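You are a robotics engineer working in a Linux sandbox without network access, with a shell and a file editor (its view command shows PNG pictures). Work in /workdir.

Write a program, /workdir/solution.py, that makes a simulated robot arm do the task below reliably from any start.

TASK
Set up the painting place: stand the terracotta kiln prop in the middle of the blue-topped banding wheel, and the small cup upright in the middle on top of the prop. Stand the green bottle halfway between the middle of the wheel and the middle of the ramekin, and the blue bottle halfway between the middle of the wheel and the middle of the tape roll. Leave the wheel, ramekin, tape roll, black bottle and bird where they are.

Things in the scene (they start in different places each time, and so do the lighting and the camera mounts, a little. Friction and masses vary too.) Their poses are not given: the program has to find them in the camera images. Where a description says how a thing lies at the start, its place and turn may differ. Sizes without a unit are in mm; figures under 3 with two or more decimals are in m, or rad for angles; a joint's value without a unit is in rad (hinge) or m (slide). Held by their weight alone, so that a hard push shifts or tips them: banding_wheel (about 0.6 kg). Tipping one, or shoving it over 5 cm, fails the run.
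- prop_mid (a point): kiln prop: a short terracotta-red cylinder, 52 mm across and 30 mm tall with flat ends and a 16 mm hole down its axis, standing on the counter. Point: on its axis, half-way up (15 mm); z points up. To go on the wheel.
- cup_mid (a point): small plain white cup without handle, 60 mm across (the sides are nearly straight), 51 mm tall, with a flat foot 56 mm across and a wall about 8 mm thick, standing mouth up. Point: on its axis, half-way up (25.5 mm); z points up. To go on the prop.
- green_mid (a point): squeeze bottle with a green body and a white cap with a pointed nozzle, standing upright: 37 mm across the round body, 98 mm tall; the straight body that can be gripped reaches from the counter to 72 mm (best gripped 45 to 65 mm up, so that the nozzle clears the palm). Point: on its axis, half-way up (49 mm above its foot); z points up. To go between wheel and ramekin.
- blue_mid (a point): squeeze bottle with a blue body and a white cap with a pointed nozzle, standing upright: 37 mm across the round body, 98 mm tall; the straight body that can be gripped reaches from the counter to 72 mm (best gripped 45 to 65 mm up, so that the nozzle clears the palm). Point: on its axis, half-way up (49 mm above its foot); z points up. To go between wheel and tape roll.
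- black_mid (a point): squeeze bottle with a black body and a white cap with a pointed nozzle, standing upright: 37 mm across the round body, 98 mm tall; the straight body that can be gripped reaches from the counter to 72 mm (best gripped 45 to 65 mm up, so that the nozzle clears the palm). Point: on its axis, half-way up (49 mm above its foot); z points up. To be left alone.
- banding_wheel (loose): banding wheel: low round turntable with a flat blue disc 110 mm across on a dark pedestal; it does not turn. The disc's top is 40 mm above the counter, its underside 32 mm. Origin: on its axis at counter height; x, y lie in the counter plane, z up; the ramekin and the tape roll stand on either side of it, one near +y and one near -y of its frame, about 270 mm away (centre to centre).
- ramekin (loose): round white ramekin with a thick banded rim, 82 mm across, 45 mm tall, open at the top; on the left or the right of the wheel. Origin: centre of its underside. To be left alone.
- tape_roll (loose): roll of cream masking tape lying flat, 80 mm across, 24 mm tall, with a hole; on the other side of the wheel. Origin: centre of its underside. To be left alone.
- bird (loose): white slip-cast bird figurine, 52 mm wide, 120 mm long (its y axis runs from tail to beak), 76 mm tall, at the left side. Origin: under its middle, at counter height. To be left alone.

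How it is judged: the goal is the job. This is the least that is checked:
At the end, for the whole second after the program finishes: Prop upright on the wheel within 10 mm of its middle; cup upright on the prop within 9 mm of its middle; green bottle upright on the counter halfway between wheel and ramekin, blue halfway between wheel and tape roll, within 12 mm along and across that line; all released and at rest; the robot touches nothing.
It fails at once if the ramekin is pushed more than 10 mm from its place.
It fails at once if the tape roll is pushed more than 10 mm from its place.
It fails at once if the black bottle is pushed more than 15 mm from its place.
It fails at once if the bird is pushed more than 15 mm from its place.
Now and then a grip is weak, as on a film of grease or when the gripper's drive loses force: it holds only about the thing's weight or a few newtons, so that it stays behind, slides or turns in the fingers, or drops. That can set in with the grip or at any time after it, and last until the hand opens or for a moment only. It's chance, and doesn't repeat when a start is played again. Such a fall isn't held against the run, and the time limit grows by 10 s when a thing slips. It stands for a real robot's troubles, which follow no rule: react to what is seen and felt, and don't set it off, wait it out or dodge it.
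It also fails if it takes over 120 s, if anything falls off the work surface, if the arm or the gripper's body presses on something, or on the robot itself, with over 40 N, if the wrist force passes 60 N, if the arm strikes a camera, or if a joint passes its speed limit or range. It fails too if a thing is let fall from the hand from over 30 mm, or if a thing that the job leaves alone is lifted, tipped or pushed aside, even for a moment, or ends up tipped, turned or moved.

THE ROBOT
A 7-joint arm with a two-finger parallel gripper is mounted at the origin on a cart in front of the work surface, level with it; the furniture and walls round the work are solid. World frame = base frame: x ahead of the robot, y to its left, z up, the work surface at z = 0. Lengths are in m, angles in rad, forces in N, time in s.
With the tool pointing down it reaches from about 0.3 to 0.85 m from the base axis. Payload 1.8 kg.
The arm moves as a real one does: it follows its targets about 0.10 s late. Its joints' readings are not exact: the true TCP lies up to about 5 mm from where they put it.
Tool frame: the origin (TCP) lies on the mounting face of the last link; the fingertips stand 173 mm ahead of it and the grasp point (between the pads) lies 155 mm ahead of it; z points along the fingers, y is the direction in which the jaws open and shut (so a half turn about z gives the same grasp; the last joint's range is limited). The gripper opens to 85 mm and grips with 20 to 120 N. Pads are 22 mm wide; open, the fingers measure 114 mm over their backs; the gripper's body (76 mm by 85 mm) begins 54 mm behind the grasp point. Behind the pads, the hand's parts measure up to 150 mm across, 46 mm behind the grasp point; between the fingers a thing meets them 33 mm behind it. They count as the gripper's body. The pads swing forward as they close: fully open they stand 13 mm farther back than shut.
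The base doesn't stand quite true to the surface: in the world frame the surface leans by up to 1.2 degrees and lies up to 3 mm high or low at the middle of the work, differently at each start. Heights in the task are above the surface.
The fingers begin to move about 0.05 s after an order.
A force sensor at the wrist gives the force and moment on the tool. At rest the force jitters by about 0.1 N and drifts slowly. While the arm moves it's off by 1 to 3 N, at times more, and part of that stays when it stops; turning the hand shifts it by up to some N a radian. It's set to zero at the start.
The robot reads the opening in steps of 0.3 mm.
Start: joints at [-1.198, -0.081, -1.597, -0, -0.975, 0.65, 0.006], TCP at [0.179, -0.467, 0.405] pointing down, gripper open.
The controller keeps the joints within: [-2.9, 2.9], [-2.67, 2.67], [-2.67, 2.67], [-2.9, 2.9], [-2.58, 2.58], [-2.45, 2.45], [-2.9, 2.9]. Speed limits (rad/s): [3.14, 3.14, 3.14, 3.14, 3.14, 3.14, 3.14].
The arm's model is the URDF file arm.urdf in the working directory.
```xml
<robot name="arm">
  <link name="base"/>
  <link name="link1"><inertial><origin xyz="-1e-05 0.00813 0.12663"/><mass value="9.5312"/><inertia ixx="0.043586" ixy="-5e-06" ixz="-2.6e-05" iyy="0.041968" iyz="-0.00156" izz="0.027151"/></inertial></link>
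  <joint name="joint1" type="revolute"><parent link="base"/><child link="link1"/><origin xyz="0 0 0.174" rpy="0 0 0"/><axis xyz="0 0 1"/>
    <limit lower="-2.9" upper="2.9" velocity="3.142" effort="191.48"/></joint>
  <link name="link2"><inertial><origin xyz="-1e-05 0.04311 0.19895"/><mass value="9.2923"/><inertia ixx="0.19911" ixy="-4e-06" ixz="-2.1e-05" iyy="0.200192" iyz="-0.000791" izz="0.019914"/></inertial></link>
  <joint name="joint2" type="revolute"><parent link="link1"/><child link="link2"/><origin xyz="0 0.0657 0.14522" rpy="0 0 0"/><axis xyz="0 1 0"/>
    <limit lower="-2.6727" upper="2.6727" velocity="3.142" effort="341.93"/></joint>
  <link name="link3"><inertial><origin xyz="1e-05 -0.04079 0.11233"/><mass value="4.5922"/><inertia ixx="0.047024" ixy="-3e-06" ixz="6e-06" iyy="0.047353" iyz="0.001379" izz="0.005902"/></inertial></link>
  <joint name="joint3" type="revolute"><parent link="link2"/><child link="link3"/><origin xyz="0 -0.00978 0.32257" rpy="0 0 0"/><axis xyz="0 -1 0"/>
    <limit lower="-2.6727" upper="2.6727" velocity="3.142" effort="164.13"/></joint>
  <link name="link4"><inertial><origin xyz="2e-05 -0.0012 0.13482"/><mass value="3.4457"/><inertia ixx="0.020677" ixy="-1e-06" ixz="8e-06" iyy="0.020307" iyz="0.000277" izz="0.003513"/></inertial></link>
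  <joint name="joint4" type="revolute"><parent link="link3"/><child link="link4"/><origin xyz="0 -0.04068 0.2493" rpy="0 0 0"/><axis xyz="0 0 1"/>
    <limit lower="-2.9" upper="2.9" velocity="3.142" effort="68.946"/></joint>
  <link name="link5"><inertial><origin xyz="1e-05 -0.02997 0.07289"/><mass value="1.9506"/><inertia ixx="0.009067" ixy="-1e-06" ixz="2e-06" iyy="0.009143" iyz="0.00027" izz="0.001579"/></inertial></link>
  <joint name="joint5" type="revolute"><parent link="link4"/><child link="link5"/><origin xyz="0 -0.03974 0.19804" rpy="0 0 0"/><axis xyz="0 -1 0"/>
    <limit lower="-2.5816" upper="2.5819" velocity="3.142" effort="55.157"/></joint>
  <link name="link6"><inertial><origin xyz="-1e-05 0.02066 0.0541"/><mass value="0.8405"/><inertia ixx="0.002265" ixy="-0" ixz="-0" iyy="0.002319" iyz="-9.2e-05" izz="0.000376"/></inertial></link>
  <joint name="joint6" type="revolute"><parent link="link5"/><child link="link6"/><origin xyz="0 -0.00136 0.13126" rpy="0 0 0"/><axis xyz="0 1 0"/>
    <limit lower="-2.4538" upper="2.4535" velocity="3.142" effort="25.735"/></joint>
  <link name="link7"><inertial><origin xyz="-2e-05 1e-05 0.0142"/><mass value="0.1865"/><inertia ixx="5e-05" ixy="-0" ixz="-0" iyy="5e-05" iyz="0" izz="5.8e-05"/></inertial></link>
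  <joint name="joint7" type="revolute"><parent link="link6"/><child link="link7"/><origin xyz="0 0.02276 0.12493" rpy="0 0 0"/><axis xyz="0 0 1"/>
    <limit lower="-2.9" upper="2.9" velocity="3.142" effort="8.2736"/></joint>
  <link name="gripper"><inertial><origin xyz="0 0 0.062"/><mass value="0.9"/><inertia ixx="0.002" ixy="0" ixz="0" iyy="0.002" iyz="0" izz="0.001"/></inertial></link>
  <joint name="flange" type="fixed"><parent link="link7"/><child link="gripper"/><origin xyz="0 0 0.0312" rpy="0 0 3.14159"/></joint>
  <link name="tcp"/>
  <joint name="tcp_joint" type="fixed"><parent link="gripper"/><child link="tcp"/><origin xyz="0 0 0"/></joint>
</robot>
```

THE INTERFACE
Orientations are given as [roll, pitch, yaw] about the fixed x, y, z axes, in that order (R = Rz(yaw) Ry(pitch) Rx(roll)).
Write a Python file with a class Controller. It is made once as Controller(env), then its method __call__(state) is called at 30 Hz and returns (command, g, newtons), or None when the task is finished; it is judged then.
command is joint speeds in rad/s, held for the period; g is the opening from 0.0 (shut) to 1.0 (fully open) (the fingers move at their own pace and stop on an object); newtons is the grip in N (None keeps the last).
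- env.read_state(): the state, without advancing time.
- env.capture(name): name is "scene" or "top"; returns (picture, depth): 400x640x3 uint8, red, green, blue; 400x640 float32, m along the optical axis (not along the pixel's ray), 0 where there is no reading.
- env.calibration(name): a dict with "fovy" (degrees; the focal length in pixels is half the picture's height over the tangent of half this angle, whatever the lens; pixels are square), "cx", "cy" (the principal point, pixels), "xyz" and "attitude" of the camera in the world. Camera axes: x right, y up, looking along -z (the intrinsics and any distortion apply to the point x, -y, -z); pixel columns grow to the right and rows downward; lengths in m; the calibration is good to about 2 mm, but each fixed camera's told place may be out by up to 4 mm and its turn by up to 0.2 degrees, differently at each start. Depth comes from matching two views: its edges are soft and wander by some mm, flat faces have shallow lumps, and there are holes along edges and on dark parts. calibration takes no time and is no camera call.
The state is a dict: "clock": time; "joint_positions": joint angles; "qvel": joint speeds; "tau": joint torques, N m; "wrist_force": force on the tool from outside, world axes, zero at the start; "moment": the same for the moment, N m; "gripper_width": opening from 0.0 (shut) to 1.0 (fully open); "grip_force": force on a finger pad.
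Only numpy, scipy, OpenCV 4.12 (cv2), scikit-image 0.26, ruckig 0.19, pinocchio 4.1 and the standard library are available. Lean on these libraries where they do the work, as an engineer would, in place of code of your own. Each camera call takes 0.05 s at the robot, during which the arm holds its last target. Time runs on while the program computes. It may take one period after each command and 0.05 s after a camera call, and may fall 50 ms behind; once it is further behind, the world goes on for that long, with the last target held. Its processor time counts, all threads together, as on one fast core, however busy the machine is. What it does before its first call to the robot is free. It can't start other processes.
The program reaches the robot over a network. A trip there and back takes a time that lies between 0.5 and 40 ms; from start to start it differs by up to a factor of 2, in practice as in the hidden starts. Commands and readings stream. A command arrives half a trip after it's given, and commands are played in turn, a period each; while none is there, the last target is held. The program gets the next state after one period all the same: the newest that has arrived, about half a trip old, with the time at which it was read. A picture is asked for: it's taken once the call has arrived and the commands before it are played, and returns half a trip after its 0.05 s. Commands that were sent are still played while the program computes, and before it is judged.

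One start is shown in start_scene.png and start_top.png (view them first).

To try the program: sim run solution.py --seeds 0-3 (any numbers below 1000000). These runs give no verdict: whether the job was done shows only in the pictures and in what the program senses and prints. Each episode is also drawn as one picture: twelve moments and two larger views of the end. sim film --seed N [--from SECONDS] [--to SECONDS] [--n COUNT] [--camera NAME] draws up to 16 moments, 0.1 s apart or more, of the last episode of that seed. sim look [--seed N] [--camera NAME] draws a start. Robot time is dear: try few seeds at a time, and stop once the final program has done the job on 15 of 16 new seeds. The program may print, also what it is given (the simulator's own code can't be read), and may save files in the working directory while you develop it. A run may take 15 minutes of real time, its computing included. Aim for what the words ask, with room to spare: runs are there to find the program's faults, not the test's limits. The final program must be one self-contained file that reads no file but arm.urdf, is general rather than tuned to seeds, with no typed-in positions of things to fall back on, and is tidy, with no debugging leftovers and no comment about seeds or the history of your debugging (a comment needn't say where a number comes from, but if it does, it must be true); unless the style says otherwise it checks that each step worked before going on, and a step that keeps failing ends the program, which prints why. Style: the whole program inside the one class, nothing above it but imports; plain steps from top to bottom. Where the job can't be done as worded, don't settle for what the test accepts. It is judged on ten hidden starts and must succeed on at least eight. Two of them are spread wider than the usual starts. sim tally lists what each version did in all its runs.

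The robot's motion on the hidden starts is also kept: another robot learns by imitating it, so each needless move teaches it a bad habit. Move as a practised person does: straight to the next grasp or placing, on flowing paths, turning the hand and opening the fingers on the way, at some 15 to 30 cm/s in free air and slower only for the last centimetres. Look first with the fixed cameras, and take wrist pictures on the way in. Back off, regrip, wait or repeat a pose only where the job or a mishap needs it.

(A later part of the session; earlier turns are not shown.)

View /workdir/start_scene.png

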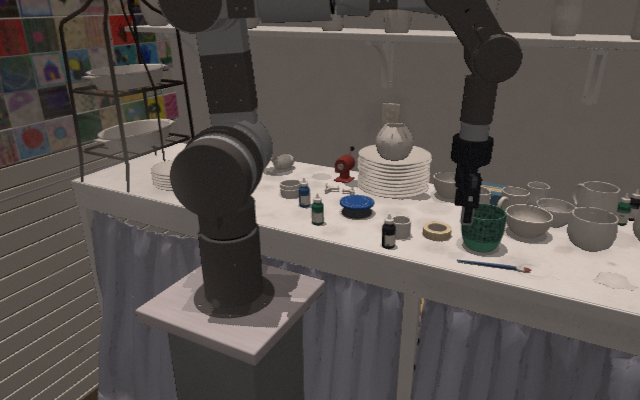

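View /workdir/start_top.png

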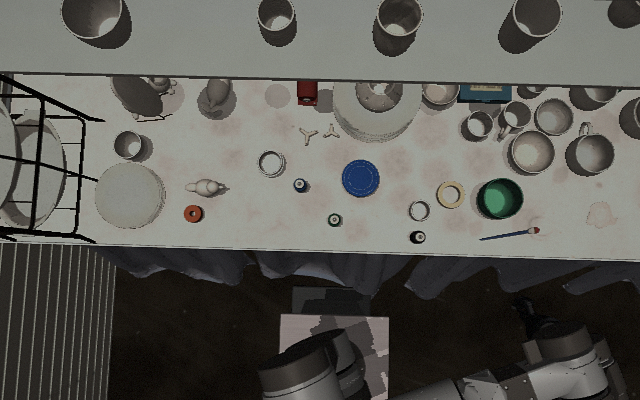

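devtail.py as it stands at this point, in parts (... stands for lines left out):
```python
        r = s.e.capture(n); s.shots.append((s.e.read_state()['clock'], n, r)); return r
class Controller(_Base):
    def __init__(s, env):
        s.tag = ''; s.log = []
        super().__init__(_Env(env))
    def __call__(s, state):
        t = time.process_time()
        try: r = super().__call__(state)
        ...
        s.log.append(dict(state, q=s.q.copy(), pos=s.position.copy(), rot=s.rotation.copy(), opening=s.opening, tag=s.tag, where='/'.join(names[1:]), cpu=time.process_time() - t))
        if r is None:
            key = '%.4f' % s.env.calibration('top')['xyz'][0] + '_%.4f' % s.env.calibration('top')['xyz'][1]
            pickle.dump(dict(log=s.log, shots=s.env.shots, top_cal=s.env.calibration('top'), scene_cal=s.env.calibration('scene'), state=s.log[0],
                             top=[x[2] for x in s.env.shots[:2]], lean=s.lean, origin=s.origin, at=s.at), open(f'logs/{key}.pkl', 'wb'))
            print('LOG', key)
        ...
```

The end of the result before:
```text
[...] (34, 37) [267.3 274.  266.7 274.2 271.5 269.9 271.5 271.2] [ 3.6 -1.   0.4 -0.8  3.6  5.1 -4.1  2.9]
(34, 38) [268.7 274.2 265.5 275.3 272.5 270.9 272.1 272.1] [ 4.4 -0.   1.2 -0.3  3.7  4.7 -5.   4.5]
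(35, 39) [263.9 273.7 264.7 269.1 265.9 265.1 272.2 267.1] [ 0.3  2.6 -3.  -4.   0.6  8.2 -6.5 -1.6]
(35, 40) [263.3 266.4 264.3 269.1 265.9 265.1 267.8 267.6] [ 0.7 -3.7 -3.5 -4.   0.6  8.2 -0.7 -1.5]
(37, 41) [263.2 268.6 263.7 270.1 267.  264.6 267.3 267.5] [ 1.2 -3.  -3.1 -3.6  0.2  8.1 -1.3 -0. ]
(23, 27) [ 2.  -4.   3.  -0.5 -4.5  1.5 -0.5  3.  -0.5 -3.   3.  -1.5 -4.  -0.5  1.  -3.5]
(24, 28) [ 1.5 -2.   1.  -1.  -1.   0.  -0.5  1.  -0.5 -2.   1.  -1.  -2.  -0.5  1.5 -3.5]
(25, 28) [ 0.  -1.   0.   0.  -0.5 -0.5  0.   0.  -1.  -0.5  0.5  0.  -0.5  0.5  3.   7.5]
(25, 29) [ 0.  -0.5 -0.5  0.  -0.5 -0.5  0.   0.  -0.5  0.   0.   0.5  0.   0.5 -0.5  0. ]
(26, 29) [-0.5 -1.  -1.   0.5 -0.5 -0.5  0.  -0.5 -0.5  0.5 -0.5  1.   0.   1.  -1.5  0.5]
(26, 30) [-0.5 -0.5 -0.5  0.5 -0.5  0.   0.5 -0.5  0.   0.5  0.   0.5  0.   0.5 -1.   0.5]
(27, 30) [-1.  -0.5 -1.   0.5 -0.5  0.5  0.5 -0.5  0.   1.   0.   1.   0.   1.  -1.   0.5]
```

```bash
cd /workdir; cat > solution.py <<'E'
import itertools

import cv2
import numpy as np
import pinocchio as pin
from scipy import ndimage
from scipy.interpolate import BPoly
from scipy.spatial.distance import cdist
from scipy.spatial.transform import Rotation, Slerp


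class Controller:
    """Sets up the painting place: prop on the wheel, cup on the prop, a bottle on either side.

    Positions are in the counter's frame as the top camera sees it, z being the height above the
    counter. A thing's position is that of its foot, the hand's that of its grasp point.
    The steps are generators that yield one command per period; `job` runs them in turn.
    """

    DT = 1 / 30
    UP = np.array([0.0, 0.0, 1.0])
    START = (-1.198, -0.081, -1.597, 0.0, -0.975, 0.65, 0.006)
    GRASP_POINT = 0.155
    STROKE = 0.085
    GRIP_FORCE = 25.0
    WEAK_GRIP = 0.85 * GRIP_FORCE
    TOUCH_FORCE = 4.5
    SPEED, TOUCH_SPEED, CLOSING_SPEED = 0.30, 0.025, 0.07
    ACCELERATION, TURN_RATE = 0.9, 1.8
    TRIES = 8

    # radius, height: outer size.
    # relief: (radius, height) steps from the outside in, as the depth picture shows them.
    # ring: (inner radius, outer radius, height) of the coloured or bright ring seen from above.
    # tint: RGB weights that pick out its colour; None for white things.
    # grip: height at which it is held. neck: least width at which it can hang in the fingers.
    # tolerance: how far from its goal it may be left.
    BOTTLE = dict(radius=0.0185, height=0.098, relief=[(0.0185, 0.076), (0.012, 0.086)],
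                  ring=(0.004, 0.012, 0.086), grip=0.057, neck=0.018, tolerance=0.009)
    THINGS = {
        "wheel": dict(radius=0.055, height=0.040, relief=[(0.055, 0.040)],
                      ring=(0.0, 0.055, 0.040), tint=(0, -8, 8)),
        "prop": dict(radius=0.026, height=0.030, relief=[(0.026, 0.030), (0.008, 0.0)],
                     ring=(0.008, 0.026, 0.030), tint=(7, -7, 0), grip=0.025, neck=0.044, tolerance=0.007),
        "tape roll": dict(radius=0.040, height=0.024, relief=[(0.039, 0.024), (0.025, 0.0)],
                          ring=(0.026, 0.040, 0.024), tint=(14, 14, -28)),
        "green bottle": dict(BOTTLE, tint=(-12, 24, -12)),
        "blue bottle": dict(BOTTLE, tint=(0, -14, 14)),
        "ramekin": dict(radius=0.041, height=0.045, relief=[(0.038, 0.045), (0.031, 0.006)],
                        ring=(0.0325, 0.0365, 0.045), tint=None),
        "cup": dict(radius=0.030, height=0.051, relief=[(0.028, 0.051), (0.022, 0.006)],
                    ring=(0.026, 0.030, 0.051), tint=None, grip=0.031, neck=0.050, tolerance=0.0065),
    }
    # Each bottle, and the thing that it goes halfway to.
    BOTTLES = {"green bottle": "ramekin", "blue bottle": "tape roll"}
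    MOVABLE = ("prop", "cup", *BOTTLES)

    class Stop(Exception):
        """The job can't go on; the message says why."""

    def __init__(self, env):
        self.env = env
        self.model = pin.buildModelFromUrdf("arm.urdf")
        self.data = self.model.createData()
        self.tcp = self.model.getFrameId("tcp")
        self.q = np.array(self.START)  # the arm's joint target, which the speed commands add up to
        self.opening = self.STROKE
        self.at = {}  # name: position; for a fallen thing, the point under its middle
        self.fallen = {}  # name: direction from its foot to its top
        self.unchecked = set()  # put down, but not yet seen there
        self.steps = self.job()

    def __call__(self, state):
        self.state = state
        try:
            return next(self.steps, None)
        except self.Stop as reason:
            print(f"stopped: {reason}")
            return None

    # ---------------------------------------------------------------- the job

    def job(self):
        self.survey()
        tries = dict.fromkeys(self.MOVABLE, 0)
        while self.left_to_do():
            name, goal = self.next_move()
            tries[name] += 1
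            if tries[name] > self.TRIES:
                raise self.Stop(f"the {name} is still not in place after {self.TRIES} tries")
            if name in self.fallen:
                yield from self.turn_over(name, goal)
                all_well = False
            else:
                all_well = yield from self.move(name, goal)
            if not all_well or not self.left_to_do():
                yield from self.withdraw()
                self.find_again()
        print("done:", ", ".join(f"{name} {1000 * self.miss(name):.1f} mm off" for name in self.MOVABLE))

    def goal(self, name):
        if name == "prop":
            return self.at["wheel"] + self.THINGS["wheel"]["height"] * self.UP
        if name == "cup":
            prop = self.at["prop"] if self.in_place("prop") else self.goal("prop")
            return prop + self.THINGS["prop"]["height"] * self.UP
        return (self.at["wheel"] + self.at[self.BOTTLES[name]]) / 2

    def miss(self, name):
        return np.linalg.norm(self.at[name] - self.goal(name))

    def in_place(self, name):
        supported = name != "cup" or self.in_place("prop")
        return supported and name not in self.fallen and self.miss(name) < self.THINGS[name]["tolerance"]

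    def left_to_do(self):
        return [name for name in self.MOVABLE if not self.in_place(name)]

    def nearest_to_goal(self, name, at):
        """The gap between a thing at its goal and the nearest other movable thing, and that thing."""
        goal, radius = self.goal(name), self.THINGS[name]["radius"]
        return min((np.linalg.norm(at[other][:2] - goal[:2]) - self.THINGS[other]["radius"] - radius, other)
                   for other in self.MOVABLE if other != name and (name, other) != ("cup", "prop"))

    def next_move(self):
        """The first move of the shortest order that finds every goal free; else, clearing a goal."""
        for name in self.fallen:
            return name, self.free_spot(name, self.at[name])
        orders = []
        for order in itertools.permutations(self.left_to_do()):
            if "prop" in order and order.index("cup") < order.index("prop"):
                continue
            at, here, cost = dict(self.at), self.position, 0.0
            for name in order:
                gap = self.nearest_to_goal(name, at)[0]
                cost += np.linalg.norm(at[name][:2] - here[:2]) + 10 * max(0, 0.04 - gap) + 10 * (gap < 0.012)
                at[name] = here = self.goal(name)
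            orders.append((cost, order[0]))
        name = min(orders)[1]
        gap, other = self.nearest_to_goal(name, self.at)
        return (name, self.goal(name)) if gap >= 0.012 else (other, self.free_spot(other, self.at[other]))

    # ---------------------------------------------------------------- the steps

    def move(self, name, goal):
        """Takes an upright thing to a goal. False if something went amiss that needs a fresh look."""
        grasp = self.THINGS[name]["grip"] * self.UP
        opening = self.wide(name)
        if self.is_over(self.at[name]):
            turn, path = self.rotation, self.line(self.at[name] + grasp)
        else:
            turn = self.best_turn(name, self.at[name] + grasp, later=goal + grasp)
            path = self.route(self.at[name] + grasp, turn, opening)
        yield from self.follow(path, turn, opening, arrive=[(0.03, 0.12)])

        if not self.check_placed():
            return False
        if name == "cup" and goal[2] > 0:
            if not self.in_place("prop"):
                return True
            goal = self.goal(name)
        if not (yield from self.grip(name)):
            return False
        return (yield from self.put_down(name, goal))

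    def grip(self, name):
        """Closes the fingers on the thing. True if they hold something of its width."""
        diameter = 2 * self.THINGS[name]["radius"]
        felt = []
        while self.opening > diameter - 0.012 and self.state["grip_force"] < 4:
            self.opening -= self.CLOSING_SPEED * self.DT
            yield self.command()
            felt.append((self.width(), self.state["grip_force"], self.state["moment"] @ self.rotation[:, 0]))
        self.opening = 0.0
        yield from self.wait(0.07)
        yield from self.wait(0.2, until=lambda: self.state["grip_force"] > self.WEAK_GRIP)
        if not diameter - 0.007 < self.width() < diameter + 0.004:
            print(f"missed the {name}")
            yield from self.let_go(self.wide(name))
            return False
        if name not in self.fallen and felt:
            # Where the thing was felt, against where it was seen, tells how far arm and camera disagree.
            jaws = self.rotation[:, 1]
            seen = (self.at[name] - self.hand_pose(self.state["joint_positions"])[0]) @ jaws
            shift = (seen - self.off_centre(np.array(felt), diameter)) * jaws
            self.origin = self.origin - shift
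            self.position = self.position + shift
        return True

    @staticmethod
    def off_centre(felt, diameter):
        """How far along the jaws a thing stood from their middle, from rows of (width, pad force, moment).

        The width at the first touch gives the distance, the step in the wrist's moment the side.
        """
        widths, forces, moments = felt.T
        first = np.argmax(forces > 0.002)
        pushing = moments[first:][widths[first:] > diameter + 0.001]
        if first == 0 or len(pushing) == 0:
            return 0.0
        step = pushing.mean() - moments[:first][-6:].mean()
        return -np.sign(step) * (abs(step) > 0.015) * (widths[first - 1:first + 1].mean() - diameter) / 2

    def put_down(self, name, goal):
        """Stands the held thing at the goal, or, if the grip weakens, on the handiest safe place."""
        grasp = self.THINGS[name]["grip"] * self.UP
        start, gripped_at = self.at[name], self.position
        turn = self.best_turn(name, goal + grasp)
        outcome = yield from self.carry(name, goal + grasp, turn)
        if outcome == "weak":
            print(f"the grip on the {name} is weak: setting it down")
            places = [(start, 0.04), (goal, 0.08), (self.free_spot(name, self.position), 0.0)]
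            goal = min(places, key=lambda place: np.linalg.norm(place[0][:2] - self.position[:2]) - place[1])[0]
            if goal is start:
                outcome = yield from self.carry(name, gripped_at, self.rotation, wary=True, probe=0.0)
            else:
                outcome = yield from self.carry(name, goal + grasp, self.best_turn(name, goal + grasp), wary=True)
        yield from self.let_go(self.wide(name))
        if outcome != "down":
            print(f"the {name} {'slipped out of the fingers' if outcome == 'lost' else 'was not felt to stand'}")
            return False
        if goal is not start:
            self.at[name] = goal
            self.unchecked.add(name)
        return True

    def carry(self, name, end, turn, wary=False, probe=0.010):
        """Carries the held thing to a hand pose and lowers it, up to `probe` further, until it stands.

        Returns "down", "aloft" (nothing felt under it), "lost" or "weak" (the hand has stopped).
        When wary, it expects a weak grip, and the thing to hang low in the fingers.
        """
        thing = self.THINGS[name]
        lowest = end - probe * self.UP
        if wary and self.is_over(end, 0.03):
            path = self.line(lowest)
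        else:
            path = self.route(lowest, turn, 2 * thing["radius"], held=name, hang=0.03 * wary)
        arrive = [(0.06, 0.05)] if wary else [(0.04, 0.08), (probe + 0.006, self.TOUCH_SPEED)]
        forces, weakened = [], wary
        for command in itertools.chain(self.follow(path, turn, leave=[(0.025, 0.13)], arrive=arrive), self.wait(0.07)):
            yield command
            if self.width() < thing["neck"]:
                yield from self.brake()
                return "lost"
            arriving = self.is_over(end, 0.005) and self.share > 0.5
            if self.state["grip_force"] < self.WEAK_GRIP:
                weakened = True
                if not wary and not arriving:
                    yield from self.brake()
                    return "weak"
            forces.append(self.state["wrist_force"][2])
            touch = min(np.median(forces[-20:]), self.unloaded + 1) + self.TOUCH_FORCE
            if (arriving or wary) and forces[-1] > touch:
                yield from self.wait(0.07)
                if self.state["wrist_force"][2] > touch:
                    return "down"
        # A weak grip lets the thing slide up in the fingers before its standing can be felt.
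        return "down" if weakened else "aloft"

    def let_go(self, opening):
        clear = min(self.width() + 0.014, opening - 0.004)
        self.opening = opening
        yield from self.wait(0.5, until=lambda: self.width() > clear)

    def turn_over(self, name, spot):
        """Gives a fallen thing a quarter turn towards upright with a leaning hand, and puts it on a spot.

        Where a leaning hand has no room, the thing is only moved there and laid the handy way round.
        """
        print(f"the {name} has fallen over")
        thing, axis = self.THINGS[name], self.fallen[name]
        heights = [thing["radius"], thing["height"] / 2]  # of its middle, before and after the turn
        leans = [axis]
        if axis[2]:
            heights.reverse()
            leans = Rotation.from_euler("z", np.arange(0, 360, 45), degrees=True).apply([1, 0, 0])
        middle = self.at[name] + heights[0] * self.UP
        options = []
        for lean, pitch, flip in itertools.product(leans, (45, 30, 60, 0), (1, -1)):
            hinge = np.cross(lean, self.UP)
            upright = np.c_[np.cross(flip * hinge, -self.UP), flip * hinge, -self.UP]
            turn = Rotation.from_rotvec(-hinge * pitch, degrees=True).as_matrix() @ upright
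            hold = 0.009 * self.UP + (thing["grip"] - thing["height"] / 2) * lean
            options.append((middle + hold, turn, 0.02 * (pitch == 0) + 0.002 * (pitch != 45), lean, pitch))
        grasp, turn, _, lean, pitch = self.best_pose(name, options)
        yield from self.follow(self.route(grasp, turn, self.wide(name)), turn, self.wide(name), arrive=[(0.04, 0.08)])
        yield from self.wait(0.1)
        if not (yield from self.grip(name)):
            return

        quarter = Rotation.from_rotvec(np.cross(lean, self.UP) * (90 if pitch else 0), degrees=True)
        options = []
        for yaw in range(0, 360, 20):
            swing = Rotation.from_euler("z", yaw, degrees=True) * quarter
            end = spot + heights[pitch > 0] * self.UP + swing.apply(grasp - middle)
            new_axis = swing.apply(axis)
            options.append((end, swing.as_matrix() @ turn, 0.02 * abs(new_axis[0]), new_axis))
        end, turn, _, new_axis = self.best_pose(name, options)
        if (yield from self.carry(name, end, turn)) == "weak":
            yield from self.carry(name, end, turn, wary=True)
        yield from self.let_go(self.wide(name))
        self.at[name], self.fallen[name] = spot, new_axis

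    def withdraw(self):
        """Takes the hand up and back from the counter, out of the top camera's way."""
        end = np.r_[self.position[:2] * 0.31 / np.linalg.norm(self.position[:2]), 0.2]
        turn = self.pointing_down(np.zeros(1))[0]
        yield from self.follow(self.route(end, turn, self.opening), turn)

    # ---------------------------------------------------------------- seeing

    def survey(self):
        """Finds the counter, the things on it and the clutter round them."""
        lens = self.env.calibration("top")
        shots = [self.env.capture("top") for _ in range(2)]
        rows, columns = shots[0][1].shape
        focal = rows / 2 / np.tan(np.radians(lens["fovy"]) / 2)
        self.intrinsics = np.array([[focal, 0, lens["cx"]], [0, focal, lens["cy"]], [0, 0, 1]])
        axes = Rotation.from_euler("xyz", lens["attitude"]).as_matrix() * [1, -1, -1]
        pixels = np.dstack([*np.meshgrid(np.arange(columns), np.arange(rows)), np.ones((rows, columns))])
        rays = pixels @ (axes @ np.linalg.inv(self.intrinsics)).T

        points = (lens["xyz"] + rays[::3, ::3] * shots[0][1][::3, ::3, None]).reshape(-1, 3)
        points = points[self.in_reach(points[:, 0], points[:, 1]) & (abs(points[:, 2]) < 0.03)]
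        design, plane = np.c_[points[:, :2], np.ones(len(points))], np.zeros(3)
        for band in (0.03, 0.012, 0.008, 0.006):
            flat = abs(design @ plane - points[:, 2]) < band
            plane = np.linalg.lstsq(design[flat], points[flat, 2], rcond=None)[0]
        self.edge = np.percentile(points[flat, 0], 1)
        self.lean = Rotation.from_rotvec([plane[1], -plane[0], 0]).as_matrix()
        self.eye = self.lean.T @ (lens["xyz"] - plane[2] * self.UP)
        self.axes = self.lean.T @ axes
        self.rays = np.float32(rays @ self.lean)
        # The camera's height is less sure than the counter's, so the arm trusts only part of the level it reads.
        level = plane @ design[flat].mean(0)
        self.origin = (plane[2] - level + np.clip(0.3 * level, -0.002, 0.002)) * self.UP
        self.position, self.rotation = self.hand_pose(self.q)

        self.look(shots)
        self.clutter = np.zeros((0, 4))
        for name in self.THINGS:
            misfit, foot = self.find(name)
            if misfit > 1:
                raise self.Stop(f"can't find the {name}")
            self.at[name] = foot
        self.map_clutter()

    def check_placed(self):
        """Measures the things put down of late, as far as the arm leaves them in view. False if one is gone."""
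        if self.unchecked:
            self.look()
        for name in sorted(self.unchecked):
            foot, thing = self.at[name], self.THINGS[name]
            half = thing["radius"] + 0.02
            if self.plan_view(self.heights, foot - half, (21, 21), half / 10, foot[2] + thing["height"]).max() > 0.2:
                continue
            misfit, foot = self.find(name, foot, 0.02)
            if misfit > 1:
                return False
            self.at[name] = foot
            self.unchecked.remove(name)
        return True

    def find_again(self):
        """Finds the movable things anew: where they should be, else on the wheel or the counter, or fallen."""
        self.look()
        self.unchecked.clear()
        were_at, had_fallen, self.fallen = dict(self.at), self.fallen, {}
        for name in ("cup", "prop", *self.BOTTLES):
            if name == "prop" and self.at["cup"][2] > self.goal("prop")[2]:
                continue  # hidden under the cup, which it holds at that height
            misfit, self.at[name] = self.find(name, were_at[name], 0.02)
            if misfit > 0.7:
                del self.at[name]
        for name in self.MOVABLE:
            if name in self.at:
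                continue
            places = [(were_at[name], 0.02), (self.goal("prop"), 0.05), (None, None)]
            if name == "cup":
                places.append((self.goal("prop") + self.THINGS["prop"]["height"] * self.UP, 0.03))
            finds = [(*self.find(name, *place), None) for place in places] + self.find_fallen(name)
            misfit, self.at[name], axis = min(finds, key=lambda found: found[0])
            if misfit > 1:
                raise self.Stop(f"can't find the {name} any more")
            if axis is not None:
                # A lying cup's ends look alike: keep the way it was laid, or try the end nearer the robot.
                likely = had_fallen.get(name, -self.at[name])
                self.fallen[name] = -axis if name not in self.BOTTLES and not axis[2] and axis @ likely < 0 else axis

    @staticmethod
    def in_reach(x, y):
        return (x > 0.3) & (np.hypot(x, y) < 0.85)

    def look(self, shots=None):
        """Takes a top picture and keeps its heights, and its colours relative to the counter's."""
        shots = shots or [self.env.capture("top")]
        depth = sum(shot[1] for shot in shots)
        count = sum(np.float32(shot[1] > 0) for shot in shots)
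        nearby = cv2.blur(depth, (5, 5)) / np.maximum(cv2.blur(count, (5, 5)), 1e-6)
        depth = np.where(count > 0, depth / np.maximum(count, 1), nearby)
        self.heights = np.float32(self.eye[2]) + self.rays[..., 2] * depth
        picture = sum(np.float32(shot[0]) for shot in shots)
        self.colours = picture / np.median(picture[::4, ::4][abs(self.heights[::4, ::4]) < 0.005], axis=0)

    def plan_view(self, image, corner, shape, cell, height):
        """Resamples a top picture on a level grid whose rows follow x and whose columns follow y."""
        grid = np.c_[[0, cell, 0], [cell, 0, 0], np.r_[corner[:2], height] - self.eye]
        return cv2.warpPerspective(image, self.intrinsics @ self.axes.T @ grid, shape[::-1],
                                   flags=cv2.INTER_LINEAR | cv2.WARP_INVERSE_MAP)

    @staticmethod
    def offsets(reach, cell):
        """Each cell's x and y from the middle of a square template."""
        steps = np.arange(-round(reach / cell), round(reach / cell) + 1) * cell
        return np.meshgrid(steps, steps, indexing="ij")

    def tint(self, name, colours):
        """How surely, from 0 to 1, each pixel has the thing's colour."""
        brightness = colours @ np.ones(3, np.float32)
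        return np.clip(colours @ np.float32(self.THINGS[name]["tint"]) / (brightness + 0.3), 0, 1)

    def match(self, name, relief, region, tinted, height, near=None, within=None):
        """Slides a template of 3 mm cells over the counter, or round a given place: (misfit, position).

        The template is a relief, compared within a region, and a mask of what has the thing's colour.
        A misfit under 1 counts as a find.
        """
        thing, cell, pad = self.THINGS[name], 0.003, len(relief) // 2
        corner, shape = np.array([0.3, -0.7]), (170, 467)
        if near is not None:
            corner, shape = near[:2] - within, (round(2 * within / cell) + 1,) * 2
        view = (corner - pad * cell, (shape[0] + 2 * pad, shape[1] + 2 * pad), cell, height)

        relief = ndimage.gaussian_filter(np.float32(relief), 0.005 / cell)
        heights = np.clip(self.plan_view(self.heights, *view), 0, 0.2)
        squares = cv2.matchTemplate(heights, relief, cv2.TM_SQDIFF, mask=np.float32(region))
        standing_out = np.sqrt(np.mean((relief[region] - relief[0, 0]) ** 2))
        allowed = min(0.001 + 0.75 * standing_out, 0.005 + 0.15 * thing["height"])
        misfit = np.sqrt(np.maximum(squares, 0) / region.sum()) / allowed
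        if thing["tint"]:
            tint = self.tint(name, self.plan_view(self.colours, *view))
            misfit += np.maximum(0, 1.2 - 2 * cv2.matchTemplate(tint, np.float32(tinted / tinted.sum()), cv2.TM_CCORR))

        x, y = corner[:, None, None] + np.indices(shape) * cell
        misfit[~self.in_reach(x, y)] = np.inf
        if near is None:
            taken = np.zeros(shape, np.uint8)
            for column in self.obstacles(name):
                row, place = np.round((column[:2] - corner) / cell).astype(int).tolist()
                cv2.circle(taken, (place, row), round(max(column[2], 0.008) / cell), 1, -1)
            misfit[taken > 0] = np.inf
        best = np.unravel_index(misfit.argmin(), shape)
        return misfit[best], np.array([x[best], y[best], 0.0])

    def find(self, name, near=None, within=None):
        """Looks for the thing upright, on the counter or round a given foot: (misfit, foot)."""
        thing, base = self.THINGS[name], 0.0 if near is None else near[2]
        inner, outer, height = thing["ring"]

        # Roughly, by its relief and colour.
        r = np.hypot(*self.offsets(thing["radius"] + 0.009, 0.003))
        relief = np.full(r.shape, min(base, self.THINGS["wheel"]["height"]))
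        for radius, top in thing["relief"]:
            relief[r <= radius] = base + top
        tinted = (r > outer) & (r <= thing["radius"]) if name in self.BOTTLES else (r > inner) & (r < outer)
        misfit, centre = self.match(name, relief, r <= r[0].min(), tinted, base + height, near, within)

        # Exactly, by the edges of its ring, as depth edges wander.
        cell = 0.0005
        x, y = self.offsets(0.010, cell)
        r = np.hypot(*self.offsets(outer + 0.004, cell))
        pad = len(r) // 2 + len(x) // 2
        colours = self.plan_view(self.colours, centre - pad * cell, (2 * pad + 1,) * 2, cell, base + height)
        bright = name in self.BOTTLES or not thing["tint"]
        tone = colours @ np.ones(3, np.float32) if bright else self.tint(name, colours)
        ring = np.float32((r >= inner) & (r <= outer))
        beside = np.float32((r >= inner - 0.004) & (r <= outer + 0.004)) - ring
        contrast = cv2.matchTemplate(tone, ring / ring.sum() - beside / beside.sum(), cv2.TM_CCORR)
        if not thing["tint"]:
            contrast *= np.exp(-(x**2 + y**2) / (2 * 0.008**2))  # a white rim is faint: favour the rough place
        best = np.unravel_index(contrast.argmax(), contrast.shape)
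        return misfit, centre + [x[best], y[best], base]

    def find_fallen(self, name):
        """Looks for the thing lying on the counter, or the cup upside down: a list of (misfit, position, axis)."""
        thing, is_bottle = self.THINGS[name], name in self.BOTTLES
        radius, length = thing["radius"], thing["height"]
        x, y = self.offsets(np.hypot(radius, length / 2) + 0.009, 0.003)
        sections = [(radius, 0.076), (0.012, 0.086), (0.004, length)] if is_bottle else [(radius, length)]
        finds = []
        for angle in np.radians(np.arange(0, 360 if is_bottle else 180, 12)):
            axis = np.array([np.cos(angle), np.sin(angle), 0.0])
            along, across = x * axis[0] + y * axis[1] + length / 2, abs(y * axis[0] - x * axis[1])
            relief = np.zeros(x.shape)
            for r, end in sections[::-1]:
                part = (along > 0) & (along < end) & (across < r)
                relief[part] = radius + np.sqrt(r**2 - across[part] ** 2)
            region = (abs(along - length / 2) < length / 2 + 0.012) & (across < radius + 0.012)
            # A label may hide the colour of a bottle's lower half.
            tinted = (relief > 0) & ((along > 0.05) & (along < 0.072) if is_bottle else True)
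            finds.append((*self.match(name, relief, region, tinted, 1.6 * radius), axis))
        if name == "cup":
            r = np.hypot(x, y)
            finds.append((*self.match(name, length * (r < radius), r < radius + 0.012, None, length), -self.UP))
        return finds

    def map_clutter(self):
        """Keeps all that stands on the counter besides the known things, as columns (x, y, radius, height)."""
        smooth = cv2.medianBlur(self.heights, 3)
        raised = (smooth > 0.012) & (smooth < 0.35)
        points = self.eye + self.rays[raised] * ((smooth[raised] - self.eye[2]) / self.rays[raised, 2])[:, None]
        keep = self.in_reach(points[:, 0], points[:, 1])
        for name, foot in self.at.items():
            keep &= np.linalg.norm(points[:, :2] - foot[:2], axis=1) > self.THINGS[name]["radius"] + 0.014
        points = points[keep][np.argsort(-points[keep, 2])]
        points = points[np.unique(np.round(points[:, :2] / 0.008), axis=0, return_index=True)[1]]
        # Thin tips and rims read low in the depth picture, so the columns are made taller.
        self.clutter = np.c_[points[:, :2], np.full(len(points), 0.002), points[:, 2] + 0.012]

    # ---------------------------------------------------------------- planning

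    def wide(self, name):
        """The opening with which the fingers go round a thing."""
        return min(self.STROKE, 2 * self.THINGS[name]["radius"] + 0.032)

    def is_over(self, point, within=0.012):
        return np.linalg.norm(self.position[:2] - point[:2]) < within

    def obstacles(self, without=None):
        """Everything on the counter, as columns (x, y, radius, height)."""
        columns = [self.clutter]
        for name, foot in self.at.items():
            radius, height = self.THINGS[name]["radius"], self.THINGS[name]["height"]
            if name in self.fallen:
                radius, height = np.hypot(radius, height / 2), 2 * radius
            if name != without:
                columns.append([[*foot[:2], radius, foot[2] + height]])
        return np.vstack(columns)

    def hand_parts(self, opening, held=None, hang=0.0):
        """The hand as upright pucks (x, y, z, radius, half height) about the grasp point, in tool axes."""
        half = opening / 2
        side = [(0, half + 0.006, 0.005, 0.011, 0.012), (0, half + 0.010, -0.022, 0.014, 0.014),
                (0, min(half + 0.020, 0.057), -0.050, 0.019, 0.016), (0, 0.022, -0.052, 0.020, 0.019),
                (0, 0.008, -0.094, 0.041, 0.040)]
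        parts = side + [(x, -y, z, r, h) for x, y, z, r, h in side]
        parts += [(0, 0, -0.17, 0.060, 0.045), (0, 0, -0.28, 0.075, 0.065)]
        if held:
            thing = self.THINGS[held]
            below = thing["grip"] + hang
            parts.append((0, 0, 0, 0.06, 0.06) if held in self.fallen else (0, 0, below / 2, thing["radius"], below / 2))
        return np.array(parts)

    @staticmethod
    def gaps(positions, rotations, parts, columns):
        """Level and upward gaps between the hand and the columns, indexed by pose, part and column."""
        centres = np.float32(positions[:, None] + parts[:, :3] @ rotations.transpose(0, 2, 1))
        low, high = centres[..., :2].min((0, 1)) - 0.11, centres[..., :2].max((0, 1)) + 0.11
        columns = np.float32(columns[((columns[:, :2] > low) & (columns[:, :2] < high)).all(1)])
        x, y, z = centres.transpose(2, 0, 1)[..., None]
        level = np.sqrt((x - columns[:, 0]) ** 2 + (y - columns[:, 1]) ** 2) - columns[:, 2]
        return level - np.float32(parts[:, 3:4]), z - np.float32(parts[:, 4:5]) - columns[:, 3]

    def room(self, name, positions, rotations):
        """For each pose of the hand, open round a thing, its clearance from all else, up to what is ample."""
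        positions = np.broadcast_to(positions, (len(rotations), 3))
        level, upward = self.gaps(positions, rotations, self.hand_parts(self.wide(name)), self.obstacles(name))
        return np.maximum(level, 2 * upward).min((1, 2), initial=0.022)

    def free_spot(self, name, near):
        """A roomy place for a thing on the counter, close to a point and clear of the goals."""
        spots = np.mgrid[self.edge + 0.08:0.65:0.02, -0.4:0.41:0.02].reshape(2, -1).T
        goals = [[*self.goal(bottle)[:2], 0.02, 0] for bottle in self.BOTTLES if bottle != name]
        columns = np.vstack([self.obstacles(name), goals])
        room = (cdist(spots, columns[:, :2]) - columns[:, 2]).min(1)
        cost = np.linalg.norm(spots - near[:2], axis=1) - 10 * np.minimum(room, 0.075)
        return np.r_[spots[cost.argmin()], 0]

    def pointing_down(self, turns):
        """Rotations of the hand pointing down, with its jaws turned by these angles from how they lie now."""
        yaw = np.arctan2(self.rotation[0, 1], -self.rotation[1, 1])
        return Rotation.from_euler("xz", np.c_[np.full(len(turns), np.pi), yaw + turns]).as_matrix()

    def best_turn(self, name, position, later=None):
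        """The downward rotation with room at a position, and if it can at a later one, for little turning."""
        turns = np.radians(np.arange(-100, 101, 10))
        rotations = self.pointing_down(turns)
        swing = np.arctan2(position[1], position[0]) - np.arctan2(self.position[1], self.position[0])
        last_joint = abs(self.q[6] + swing - turns)
        cost = 0.003 * abs(turns) + 0.05 * np.maximum(0, last_joint - 2.2) - self.room(name, position, rotations)
        if later is not None:
            cost -= 0.4 * self.room(name, later, rotations)
        return rotations[cost.argmin()]

    def best_pose(self, name, options):
        """Of options (position, rotation, extra cost, ...), the roomy and handy one that the arm can reach."""
        positions, rotations, extras = (np.array(column) for column in list(zip(*options))[:3])
        turning = Rotation.from_matrix(rotations @ self.rotation.T).magnitude()
        for index in np.argsort(extras + 0.002 * turning - self.room(name, positions, rotations)):
            if self.can_reach(positions[index], rotations[index]):
                return options[index]
        raise self.Stop(f"can't turn the {name} upright from where it lies")

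    def can_reach(self, position, rotation):
        """Whether the arm gets to a pose within its joints' ranges, and keeps its wrist clear of its base."""
        q, shares = self.q, np.linspace(0, 1, 30)
        for share, turn in zip(shares, self.turning(rotation, shares)):
            before, q = q, self.solve(self.position + share * (position - self.position), turn, q)
            if (abs(q) > self.model.upperPositionLimit - 0.2).any() or abs(q - before).max() > 0.4:
                return False
        wrist = position - 0.31 * rotation[:, 2]
        return np.linalg.norm(wrist[:2]) > 0.28 and np.linalg.norm(self.hand_pose(q)[0] - position) < 0.002

    def turning(self, rotation, shares):
        """The hand's rotations at these shares of the way to `rotation`, which it has before the end."""
        eased = np.clip(shares / 0.9, 0, 1)
        return Slerp([0, 1], Rotation.from_matrix([self.rotation, rotation]))(eased**2 * (3 - 2 * eased)).as_matrix()

    def line(self, end):
        """The straight path from here to `end`: rows of (x, y, z, share of the way)."""
        return np.array([[*self.position, 0], [*end, 1]])

    def route(self, end, rotation, opening, held=None, hang=0.0):
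        """The cheapest arch from here to `end` that clears everything: rows of (x, y, z, share of the way)."""
        start = self.position
        parts, columns = self.hand_parts(max(opening, self.opening), held, hang), self.obstacles(held)
        along = end[:2] - start[:2]
        span = np.linalg.norm(along)
        across = np.array([-along[1], along[0]]) / max(span, 1e-6)
        weights = BPoly(np.eye(6)[:, None], [0, 1])(np.linspace(0, 1, 121))
        shares = weights @ [0, 0, 0.2, 0.8, 1, 1]
        checked = slice(5, -5, 5)
        rotations = self.turning(rotation, shares[checked])
        # The margin shrinks towards either end, where the hand has to come close.
        margin = np.minimum(0.5 * max(span, 0.15) * np.minimum(shares, 1 - shares)[checked], 0.02)

        # The hand goes straight up and down while a thing stands between its fingers or is about to.
        if held:
            feet = [start[2] + (0 if hang else 0.02), end[2] + 0.03 + hang]
        else:
            feet = [columns[cdist(columns[:, :2], [point[:2]])[:, 0] < 0.02, 3].max(initial=point[2]) for point in (start, end)]
        rises = [np.arange(0.03 if foot > point[2] else -0.06, 0.22, 0.012) for foot, point in zip(feet, (start, end))]
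        first, last = (np.array(list(itertools.product(*rises))) + feet).T
        z = np.column_stack(np.broadcast_arrays(feet[0], first, first, last, last, feet[1])) @ weights.T

        best_cost, best = np.inf, None
        for bow in (0, -0.06, 0.06, -0.12, 0.12):
            xy = start[:2] + np.outer(shares, along) + np.outer(weights @ [0, 0, bow, bow, 0, 0], across)
            level, upward = self.gaps(np.c_[xy[checked], np.zeros(len(margin))], rotations, parts, columns)
            floor = np.where(level < margin[:, None, None], -upward, 0).max((1, 2), initial=0.03 + hang) + margin
            length = np.hypot(np.linalg.norm(np.diff(xy, axis=0), axis=1), np.diff(z, axis=1)).sum(1)
            cost = length + 100 * (floor - z[:, checked])[:, margin > 0.002].max(1, initial=0)
            if held:
                # Carry low, over bare counter and away from its edge, where a drop does least harm.
                over_things = (level[:, -1] < 0.01).any(1).mean()
                cost += 0.5 * z.max(1) + 0.3 * over_things + 5 * max(0, self.edge + 0.06 - xy[:, 0].mean())
            if cost.min() < best_cost:
                best_cost, best = cost.min(), np.c_[xy, z[cost.argmin()], shares]
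            if not held and best_cost < 1.25 * length.min():
                break
        return np.vstack([[*start, 0], best, [*end, 1]])

    # ---------------------------------------------------------------- moving

    def width(self):
        return self.state["gripper_width"] * self.STROKE

    def hand_pose(self, q):
        pin.framesForwardKinematics(self.model, self.data, np.asarray(q))
        frame = self.data.oMf[self.tcp]
        grasp = frame.translation + frame.rotation[:, 2] * self.GRASP_POINT
        return self.lean.T @ (grasp - self.origin), self.lean.T @ frame.rotation

    def solve(self, position, rotation, q):
        """Joint angles near q for a hand pose, with the spare freedom drifting to the start posture."""
        rotation = self.lean @ rotation
        flange = self.lean @ position + self.origin - rotation[:, 2] * self.GRASP_POINT
        for _ in range(3):
            jacobian = pin.computeFrameJacobian(self.model, self.data, q, self.tcp, pin.LOCAL_WORLD_ALIGNED)
            frame = pin.updateFramePlacement(self.model, self.data, self.tcp)
            error = np.r_[flange - frame.translation, pin.log3(rotation @ frame.rotation.T)]
            drift = 0.01 * (self.START - q) * [0, 1, 1, 1, 1, 1, 0]
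            damped = jacobian @ jacobian.T + 1e-5 * np.eye(6)
            q = q + drift + jacobian.T @ np.linalg.solve(damped, error - jacobian @ drift)
        return q

    def command(self, position=None, rotation=None):
        """One period's command: to the given hand pose, or holding still."""
        speeds, self.advance = np.zeros(7), np.zeros(3)
        if position is not None:
            self.advance, self.position, self.rotation = position - self.position, position, rotation
            speeds = (self.solve(position, rotation, self.q) - self.q) / self.DT
            speeds /= max(1, abs(speeds).max() / 2.5)
            self.q = self.q + speeds * self.DT
        return speeds, self.opening / self.STROKE, self.GRIP_FORCE

    def wait(self, seconds, until=lambda: False):
        for _ in range(round(seconds / self.DT)):
            if until():
                return
            yield self.command()

    def brake(self):
        while np.linalg.norm(self.advance) > 0.002:
            yield self.command(self.position + self.advance * (1 - 0.002 / np.linalg.norm(self.advance)), self.rotation)

    def follow(self, path, rotation, opening=None, leave=(), arrive=()):
        """Runs along a path as fast as its bends allow, turning the hand and setting the fingers on the way.

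        `leave` and `arrive` list (distance from that end, speed limit).
        """
        marks = np.r_[0, np.cumsum(np.linalg.norm(np.diff(path[:, :3], axis=0), axis=1) + 1e-9)]
        s, step = np.linspace(0, marks[-1], int(marks[-1] / 0.002) + 3, retstep=True)
        path = np.column_stack([np.interp(s, marks, column) for column in path.T])
        bend = np.linalg.norm(np.gradient(np.gradient(path[:, :3], step, axis=0), step, axis=0), axis=1)
        turns = Rotation.from_matrix(self.turning(rotation, path[:, 3]))
        twist = np.r_[0, (turns[1:] * turns[:-1].inv()).magnitude()] / step
        limit = np.minimum(np.sqrt(1.5 * self.ACCELERATION / (ndimage.uniform_filter1d(bend, 5) + 1e-6)),
                           self.TURN_RATE / (twist + 1e-6)).clip(0.01, self.SPEED)
        for distances, zones in ((s, leave), (s[-1] - s, arrive)):
            for stretch, speed in zones:
                limit = np.where(distances < stretch, np.minimum(limit, speed), limit)
        limit[[0, -1]] = 0

        # Speed up and slow down evenly between the limits, then round off the changes.
        gain = 2 * self.ACCELERATION * s
        speed = np.sqrt(np.minimum(np.minimum.accumulate(limit**2 - gain) + gain,
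                                   np.minimum.accumulate((limit**2 + gain)[::-1])[::-1] - gain).clip(0))
        times = np.r_[0, np.cumsum(2 * step / (speed[1:] + speed[:-1]))]
        ticks = np.interp(np.arange(-self.DT, times[-1] + 3 * self.DT, self.DT), times, s)
        ticks = ndimage.uniform_filter1d(ticks, 5, mode="nearest")
        poses = np.column_stack([np.interp(ticks, s, column) for column in path.T])
        for pose, turn in zip(poses, self.turning(rotation, poses[:, 3])):
            self.share = pose[3]
            if opening is not None and self.share > 0.3:
                self.opening = opening
            yield self.command(pose[:3], turn)
E
python - <<'E'
s=open('solution.py').read()
s=s.replace('''        felt = []
        while''','''        felt, self.unloaded = [], self.state["wrist_force"][2]
        while''')
open('solution.py','w').write(s)
t=open('devtail.py').read()
t=t.replace('''    def __call__(s, state):''','''    def grip(s, name):
        o = s.origin.copy(); r = yield from super().grip(name)
        s.ev.append(('grip', name, s.at[name].copy(), s.rotation.copy(), o - s.origin, len(s.log)))
        print('%.1f' % s.state['clock'], name, 'grip', s.at[name].round(3), 'shift', ((o - s.origin) * 1000).round(1)[:2], 'room %.3f' % s.room(name, s.position, s.rotation[None])[0]); return r
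    def carry(s, name, end, *a, **k):
        r = yield from super().carry(name, end, *a, **k)
        s.ev.append(('carry', name, end.copy(), s.rotation.copy(), r, len(s.log)))
        print('%.1f' % s.state['clock'], '  carry', r, end.round(3), 'dz %.1f' % ((s.position - end)[2] * 1000), 'room %.3f' % s.room(name, s.position, s.rotation[None])[0]); return r
    def find(s, name, near=None, within=None):
        m, f = super().find(name, near, within)
        if near is not None:
            print('      see', name, '%.2f' % m, ((f - near) * 1000).round(1)[:2]); s.ev.append(('see', name, f.copy(), m, None, len(s.log)))
        elif m > .65: print('      survey', name, '%.2f' % m)
        return m, f
    def __call__(s, state):''').replace("s.log = []","s.log = []; s.ev = []").replace("dict(log=s.log,","dict(log=s.log, ev=s.ev,")
open('devtail.py','w').write(t)
E
cat > fake.py <<'E'
"""Kinematic dry run on recorded pictures: checks planning and timing without the simulator."""
import sys,pickle,time,numpy as np,cv2
from off import Env
from solution import Controller
np.set_printoptions(precision=3,suppress=True,linewidth=200)
class C(Controller):
    def check_placed(s): return True
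    def find_again(s): s.fallen={k:v for k,v in s.fallen.items() if v[2]<.9}
    def grip(s,name):
        s.opening=0;s.state['gripper_width']=2*s.THINGS[name]['radius']/.085;s.unloaded=0
        yield s.command();return True
    def carry(s,*a,**k):
        yield from super().carry(*a,**k);return 'down'
def run(c):
    st=dict(gripper_width=1,grip_force=25,wrist_force=np.zeros(3),moment=np.zeros(3));P=[];Q=[];cpu=[]
    while True:
        t=time.process_time();r=c(st);cpu.append(time.process_time()-t)
        if r is None:break
        P.append([*c.position,c.opening]);Q.append(c.q)
    return np.array(P),np.array(Q),np.array(cpu)
if __name__=='__main__':
  ims=[]
  for f in sys.argv[1:]:
    c=C(Env(pickle.load(open(f,'rb'))));P,Q,cpu=run(c)
    print(f,len(P)/30,'vq',abs(np.diff(Q,axis=0)).max(0)*30,'qmin',Q.min(0),'cpu',np.sort(cpu)[-4:])
    im=np.clip(c.plan_view(c.colours,np.array([.28,-.5]),(250,640),.00165,0.03)*200,0,255).astype('u1');im=np.vstack([im,np.full((170,640,3),255,'u1')])
    for a,b in zip(P,P[1:]):
        col=(255,0,0) if a[3]==0 else (0,0,255)
        cv2.line(im,(int((a[1]+.5)/.00165),int((a[0]-.28)/.00165)),(int((b[1]+.5)/.00165),int((b[0]-.28)/.00165)),col,1)
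        cv2.line(im,(int((a[1]+.5)/.00165),419-int(a[2]/.00165)),(int((b[1]+.5)/.00165),419-int(b[2]/.00165)),col,1)
    ims.append(im)
  cv2.imwrite('a.png',np.vstack([np.hstack(ims[i:i+2]) for i in range(0,len(ims),2)])[...,::-1])
E
python fake.py data/s?.pkl
```

View /workdir/a.png

```text
done: prop 0.0 mm off, cup 0.0 mm off, green bottle 0.0 mm off, blue bottle 0.0 mm off
data/s0.pkl 20.366666666666667 vq [0.622 0.954 0.885 0.013 0.497 0.421 1.95 ] qmin [-1.198 -0.637 -2.092 -0.    -1.224  0.354 -0.527] cpu [0.011 0.012 0.013 0.295]
done: prop 0.0 mm off, cup 0.0 mm off, green bottle 0.0 mm off, blue bottle 0.0 mm off
data/s1.pkl 20.766666666666666 vq [0.648 0.939 0.876 0.021 0.473 0.411 1.859] qmin [-1.198 -0.609 -2.072 -0.011 -1.217  0.339  0.006] cpu [0.014 0.015 0.017 0.283]
done: prop 0.0 mm off, cup 0.0 mm off, green bottle 0.0 mm off, blue bottle 0.0 mm off
data/s2.pkl 22.633333333333333 vq [0.677 0.958 0.701 0.025 0.497 0.368 1.392] qmin [-1.198 -0.657 -2.107 -0.    -1.23   0.368  0.006] cpu [0.014 0.015 0.018 0.243]
done: prop 0.0 mm off, cup 0.0 mm off, green bottle 0.0 mm off, blue bottle 0.0 mm off
data/s3.pkl 22.9 vq [0.662 0.968 0.672 0.025 0.51  0.266 1.989] qmin [-1.198 -0.674 -2.125 -0.011 -1.233  0.373 -0.696] cpu [0.015 0.015 0.018 0.26 ]
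done: prop 0.0 mm off, cup 0.0 mm off, green bottle 0.0 mm off, blue bottle 0.0 mm off
data/s4.pkl 21.5 vq [0.649 0.948 0.784 0.011 0.504 0.357 1.842] qmin [-1.198 -0.615 -2.077 -0.012 -1.219  0.329  0.006] cpu [0.011 0.011 0.014 0.246]
done: prop 0.0 mm off, cup 0.0 mm off, green bottle 0.0 mm off, blue bottle 0.0 mm off
data/s5.pkl 22.566666666666666 vq [0.766 0.951 0.517 0.014 0.535 0.272 1.358] qmin [-1.198 -0.63  -2.097 -0.    -1.219  0.353  0.006] cpu [0.012 0.012 0.012 0.274]
done: prop 0.0 mm off, cup 0.0 mm off, green bottle 0.0 mm off, blue bottle 0.0 mm off
data/s6.pkl 22.6 vq [0.618 0.943 0.681 0.011 0.478 0.348 0.978] qmin [-1.198 -0.616 -2.078 -0.007 -1.218  0.329  0.006] cpu [0.014 0.016 0.017 0.276]
done: prop 0.0 mm off, cup 0.0 mm off, green bottle 0.0 mm off, blue bottle 0.0 mm off
data/s7.pkl 21.666666666666668 vq [0.74  0.963 0.762 0.034 0.502 0.402 1.776] qmin [-1.198 -0.678 -2.123 -0.    -1.234  0.332  0.006] cpu [0.011 0.013 0.013 0.286]
```

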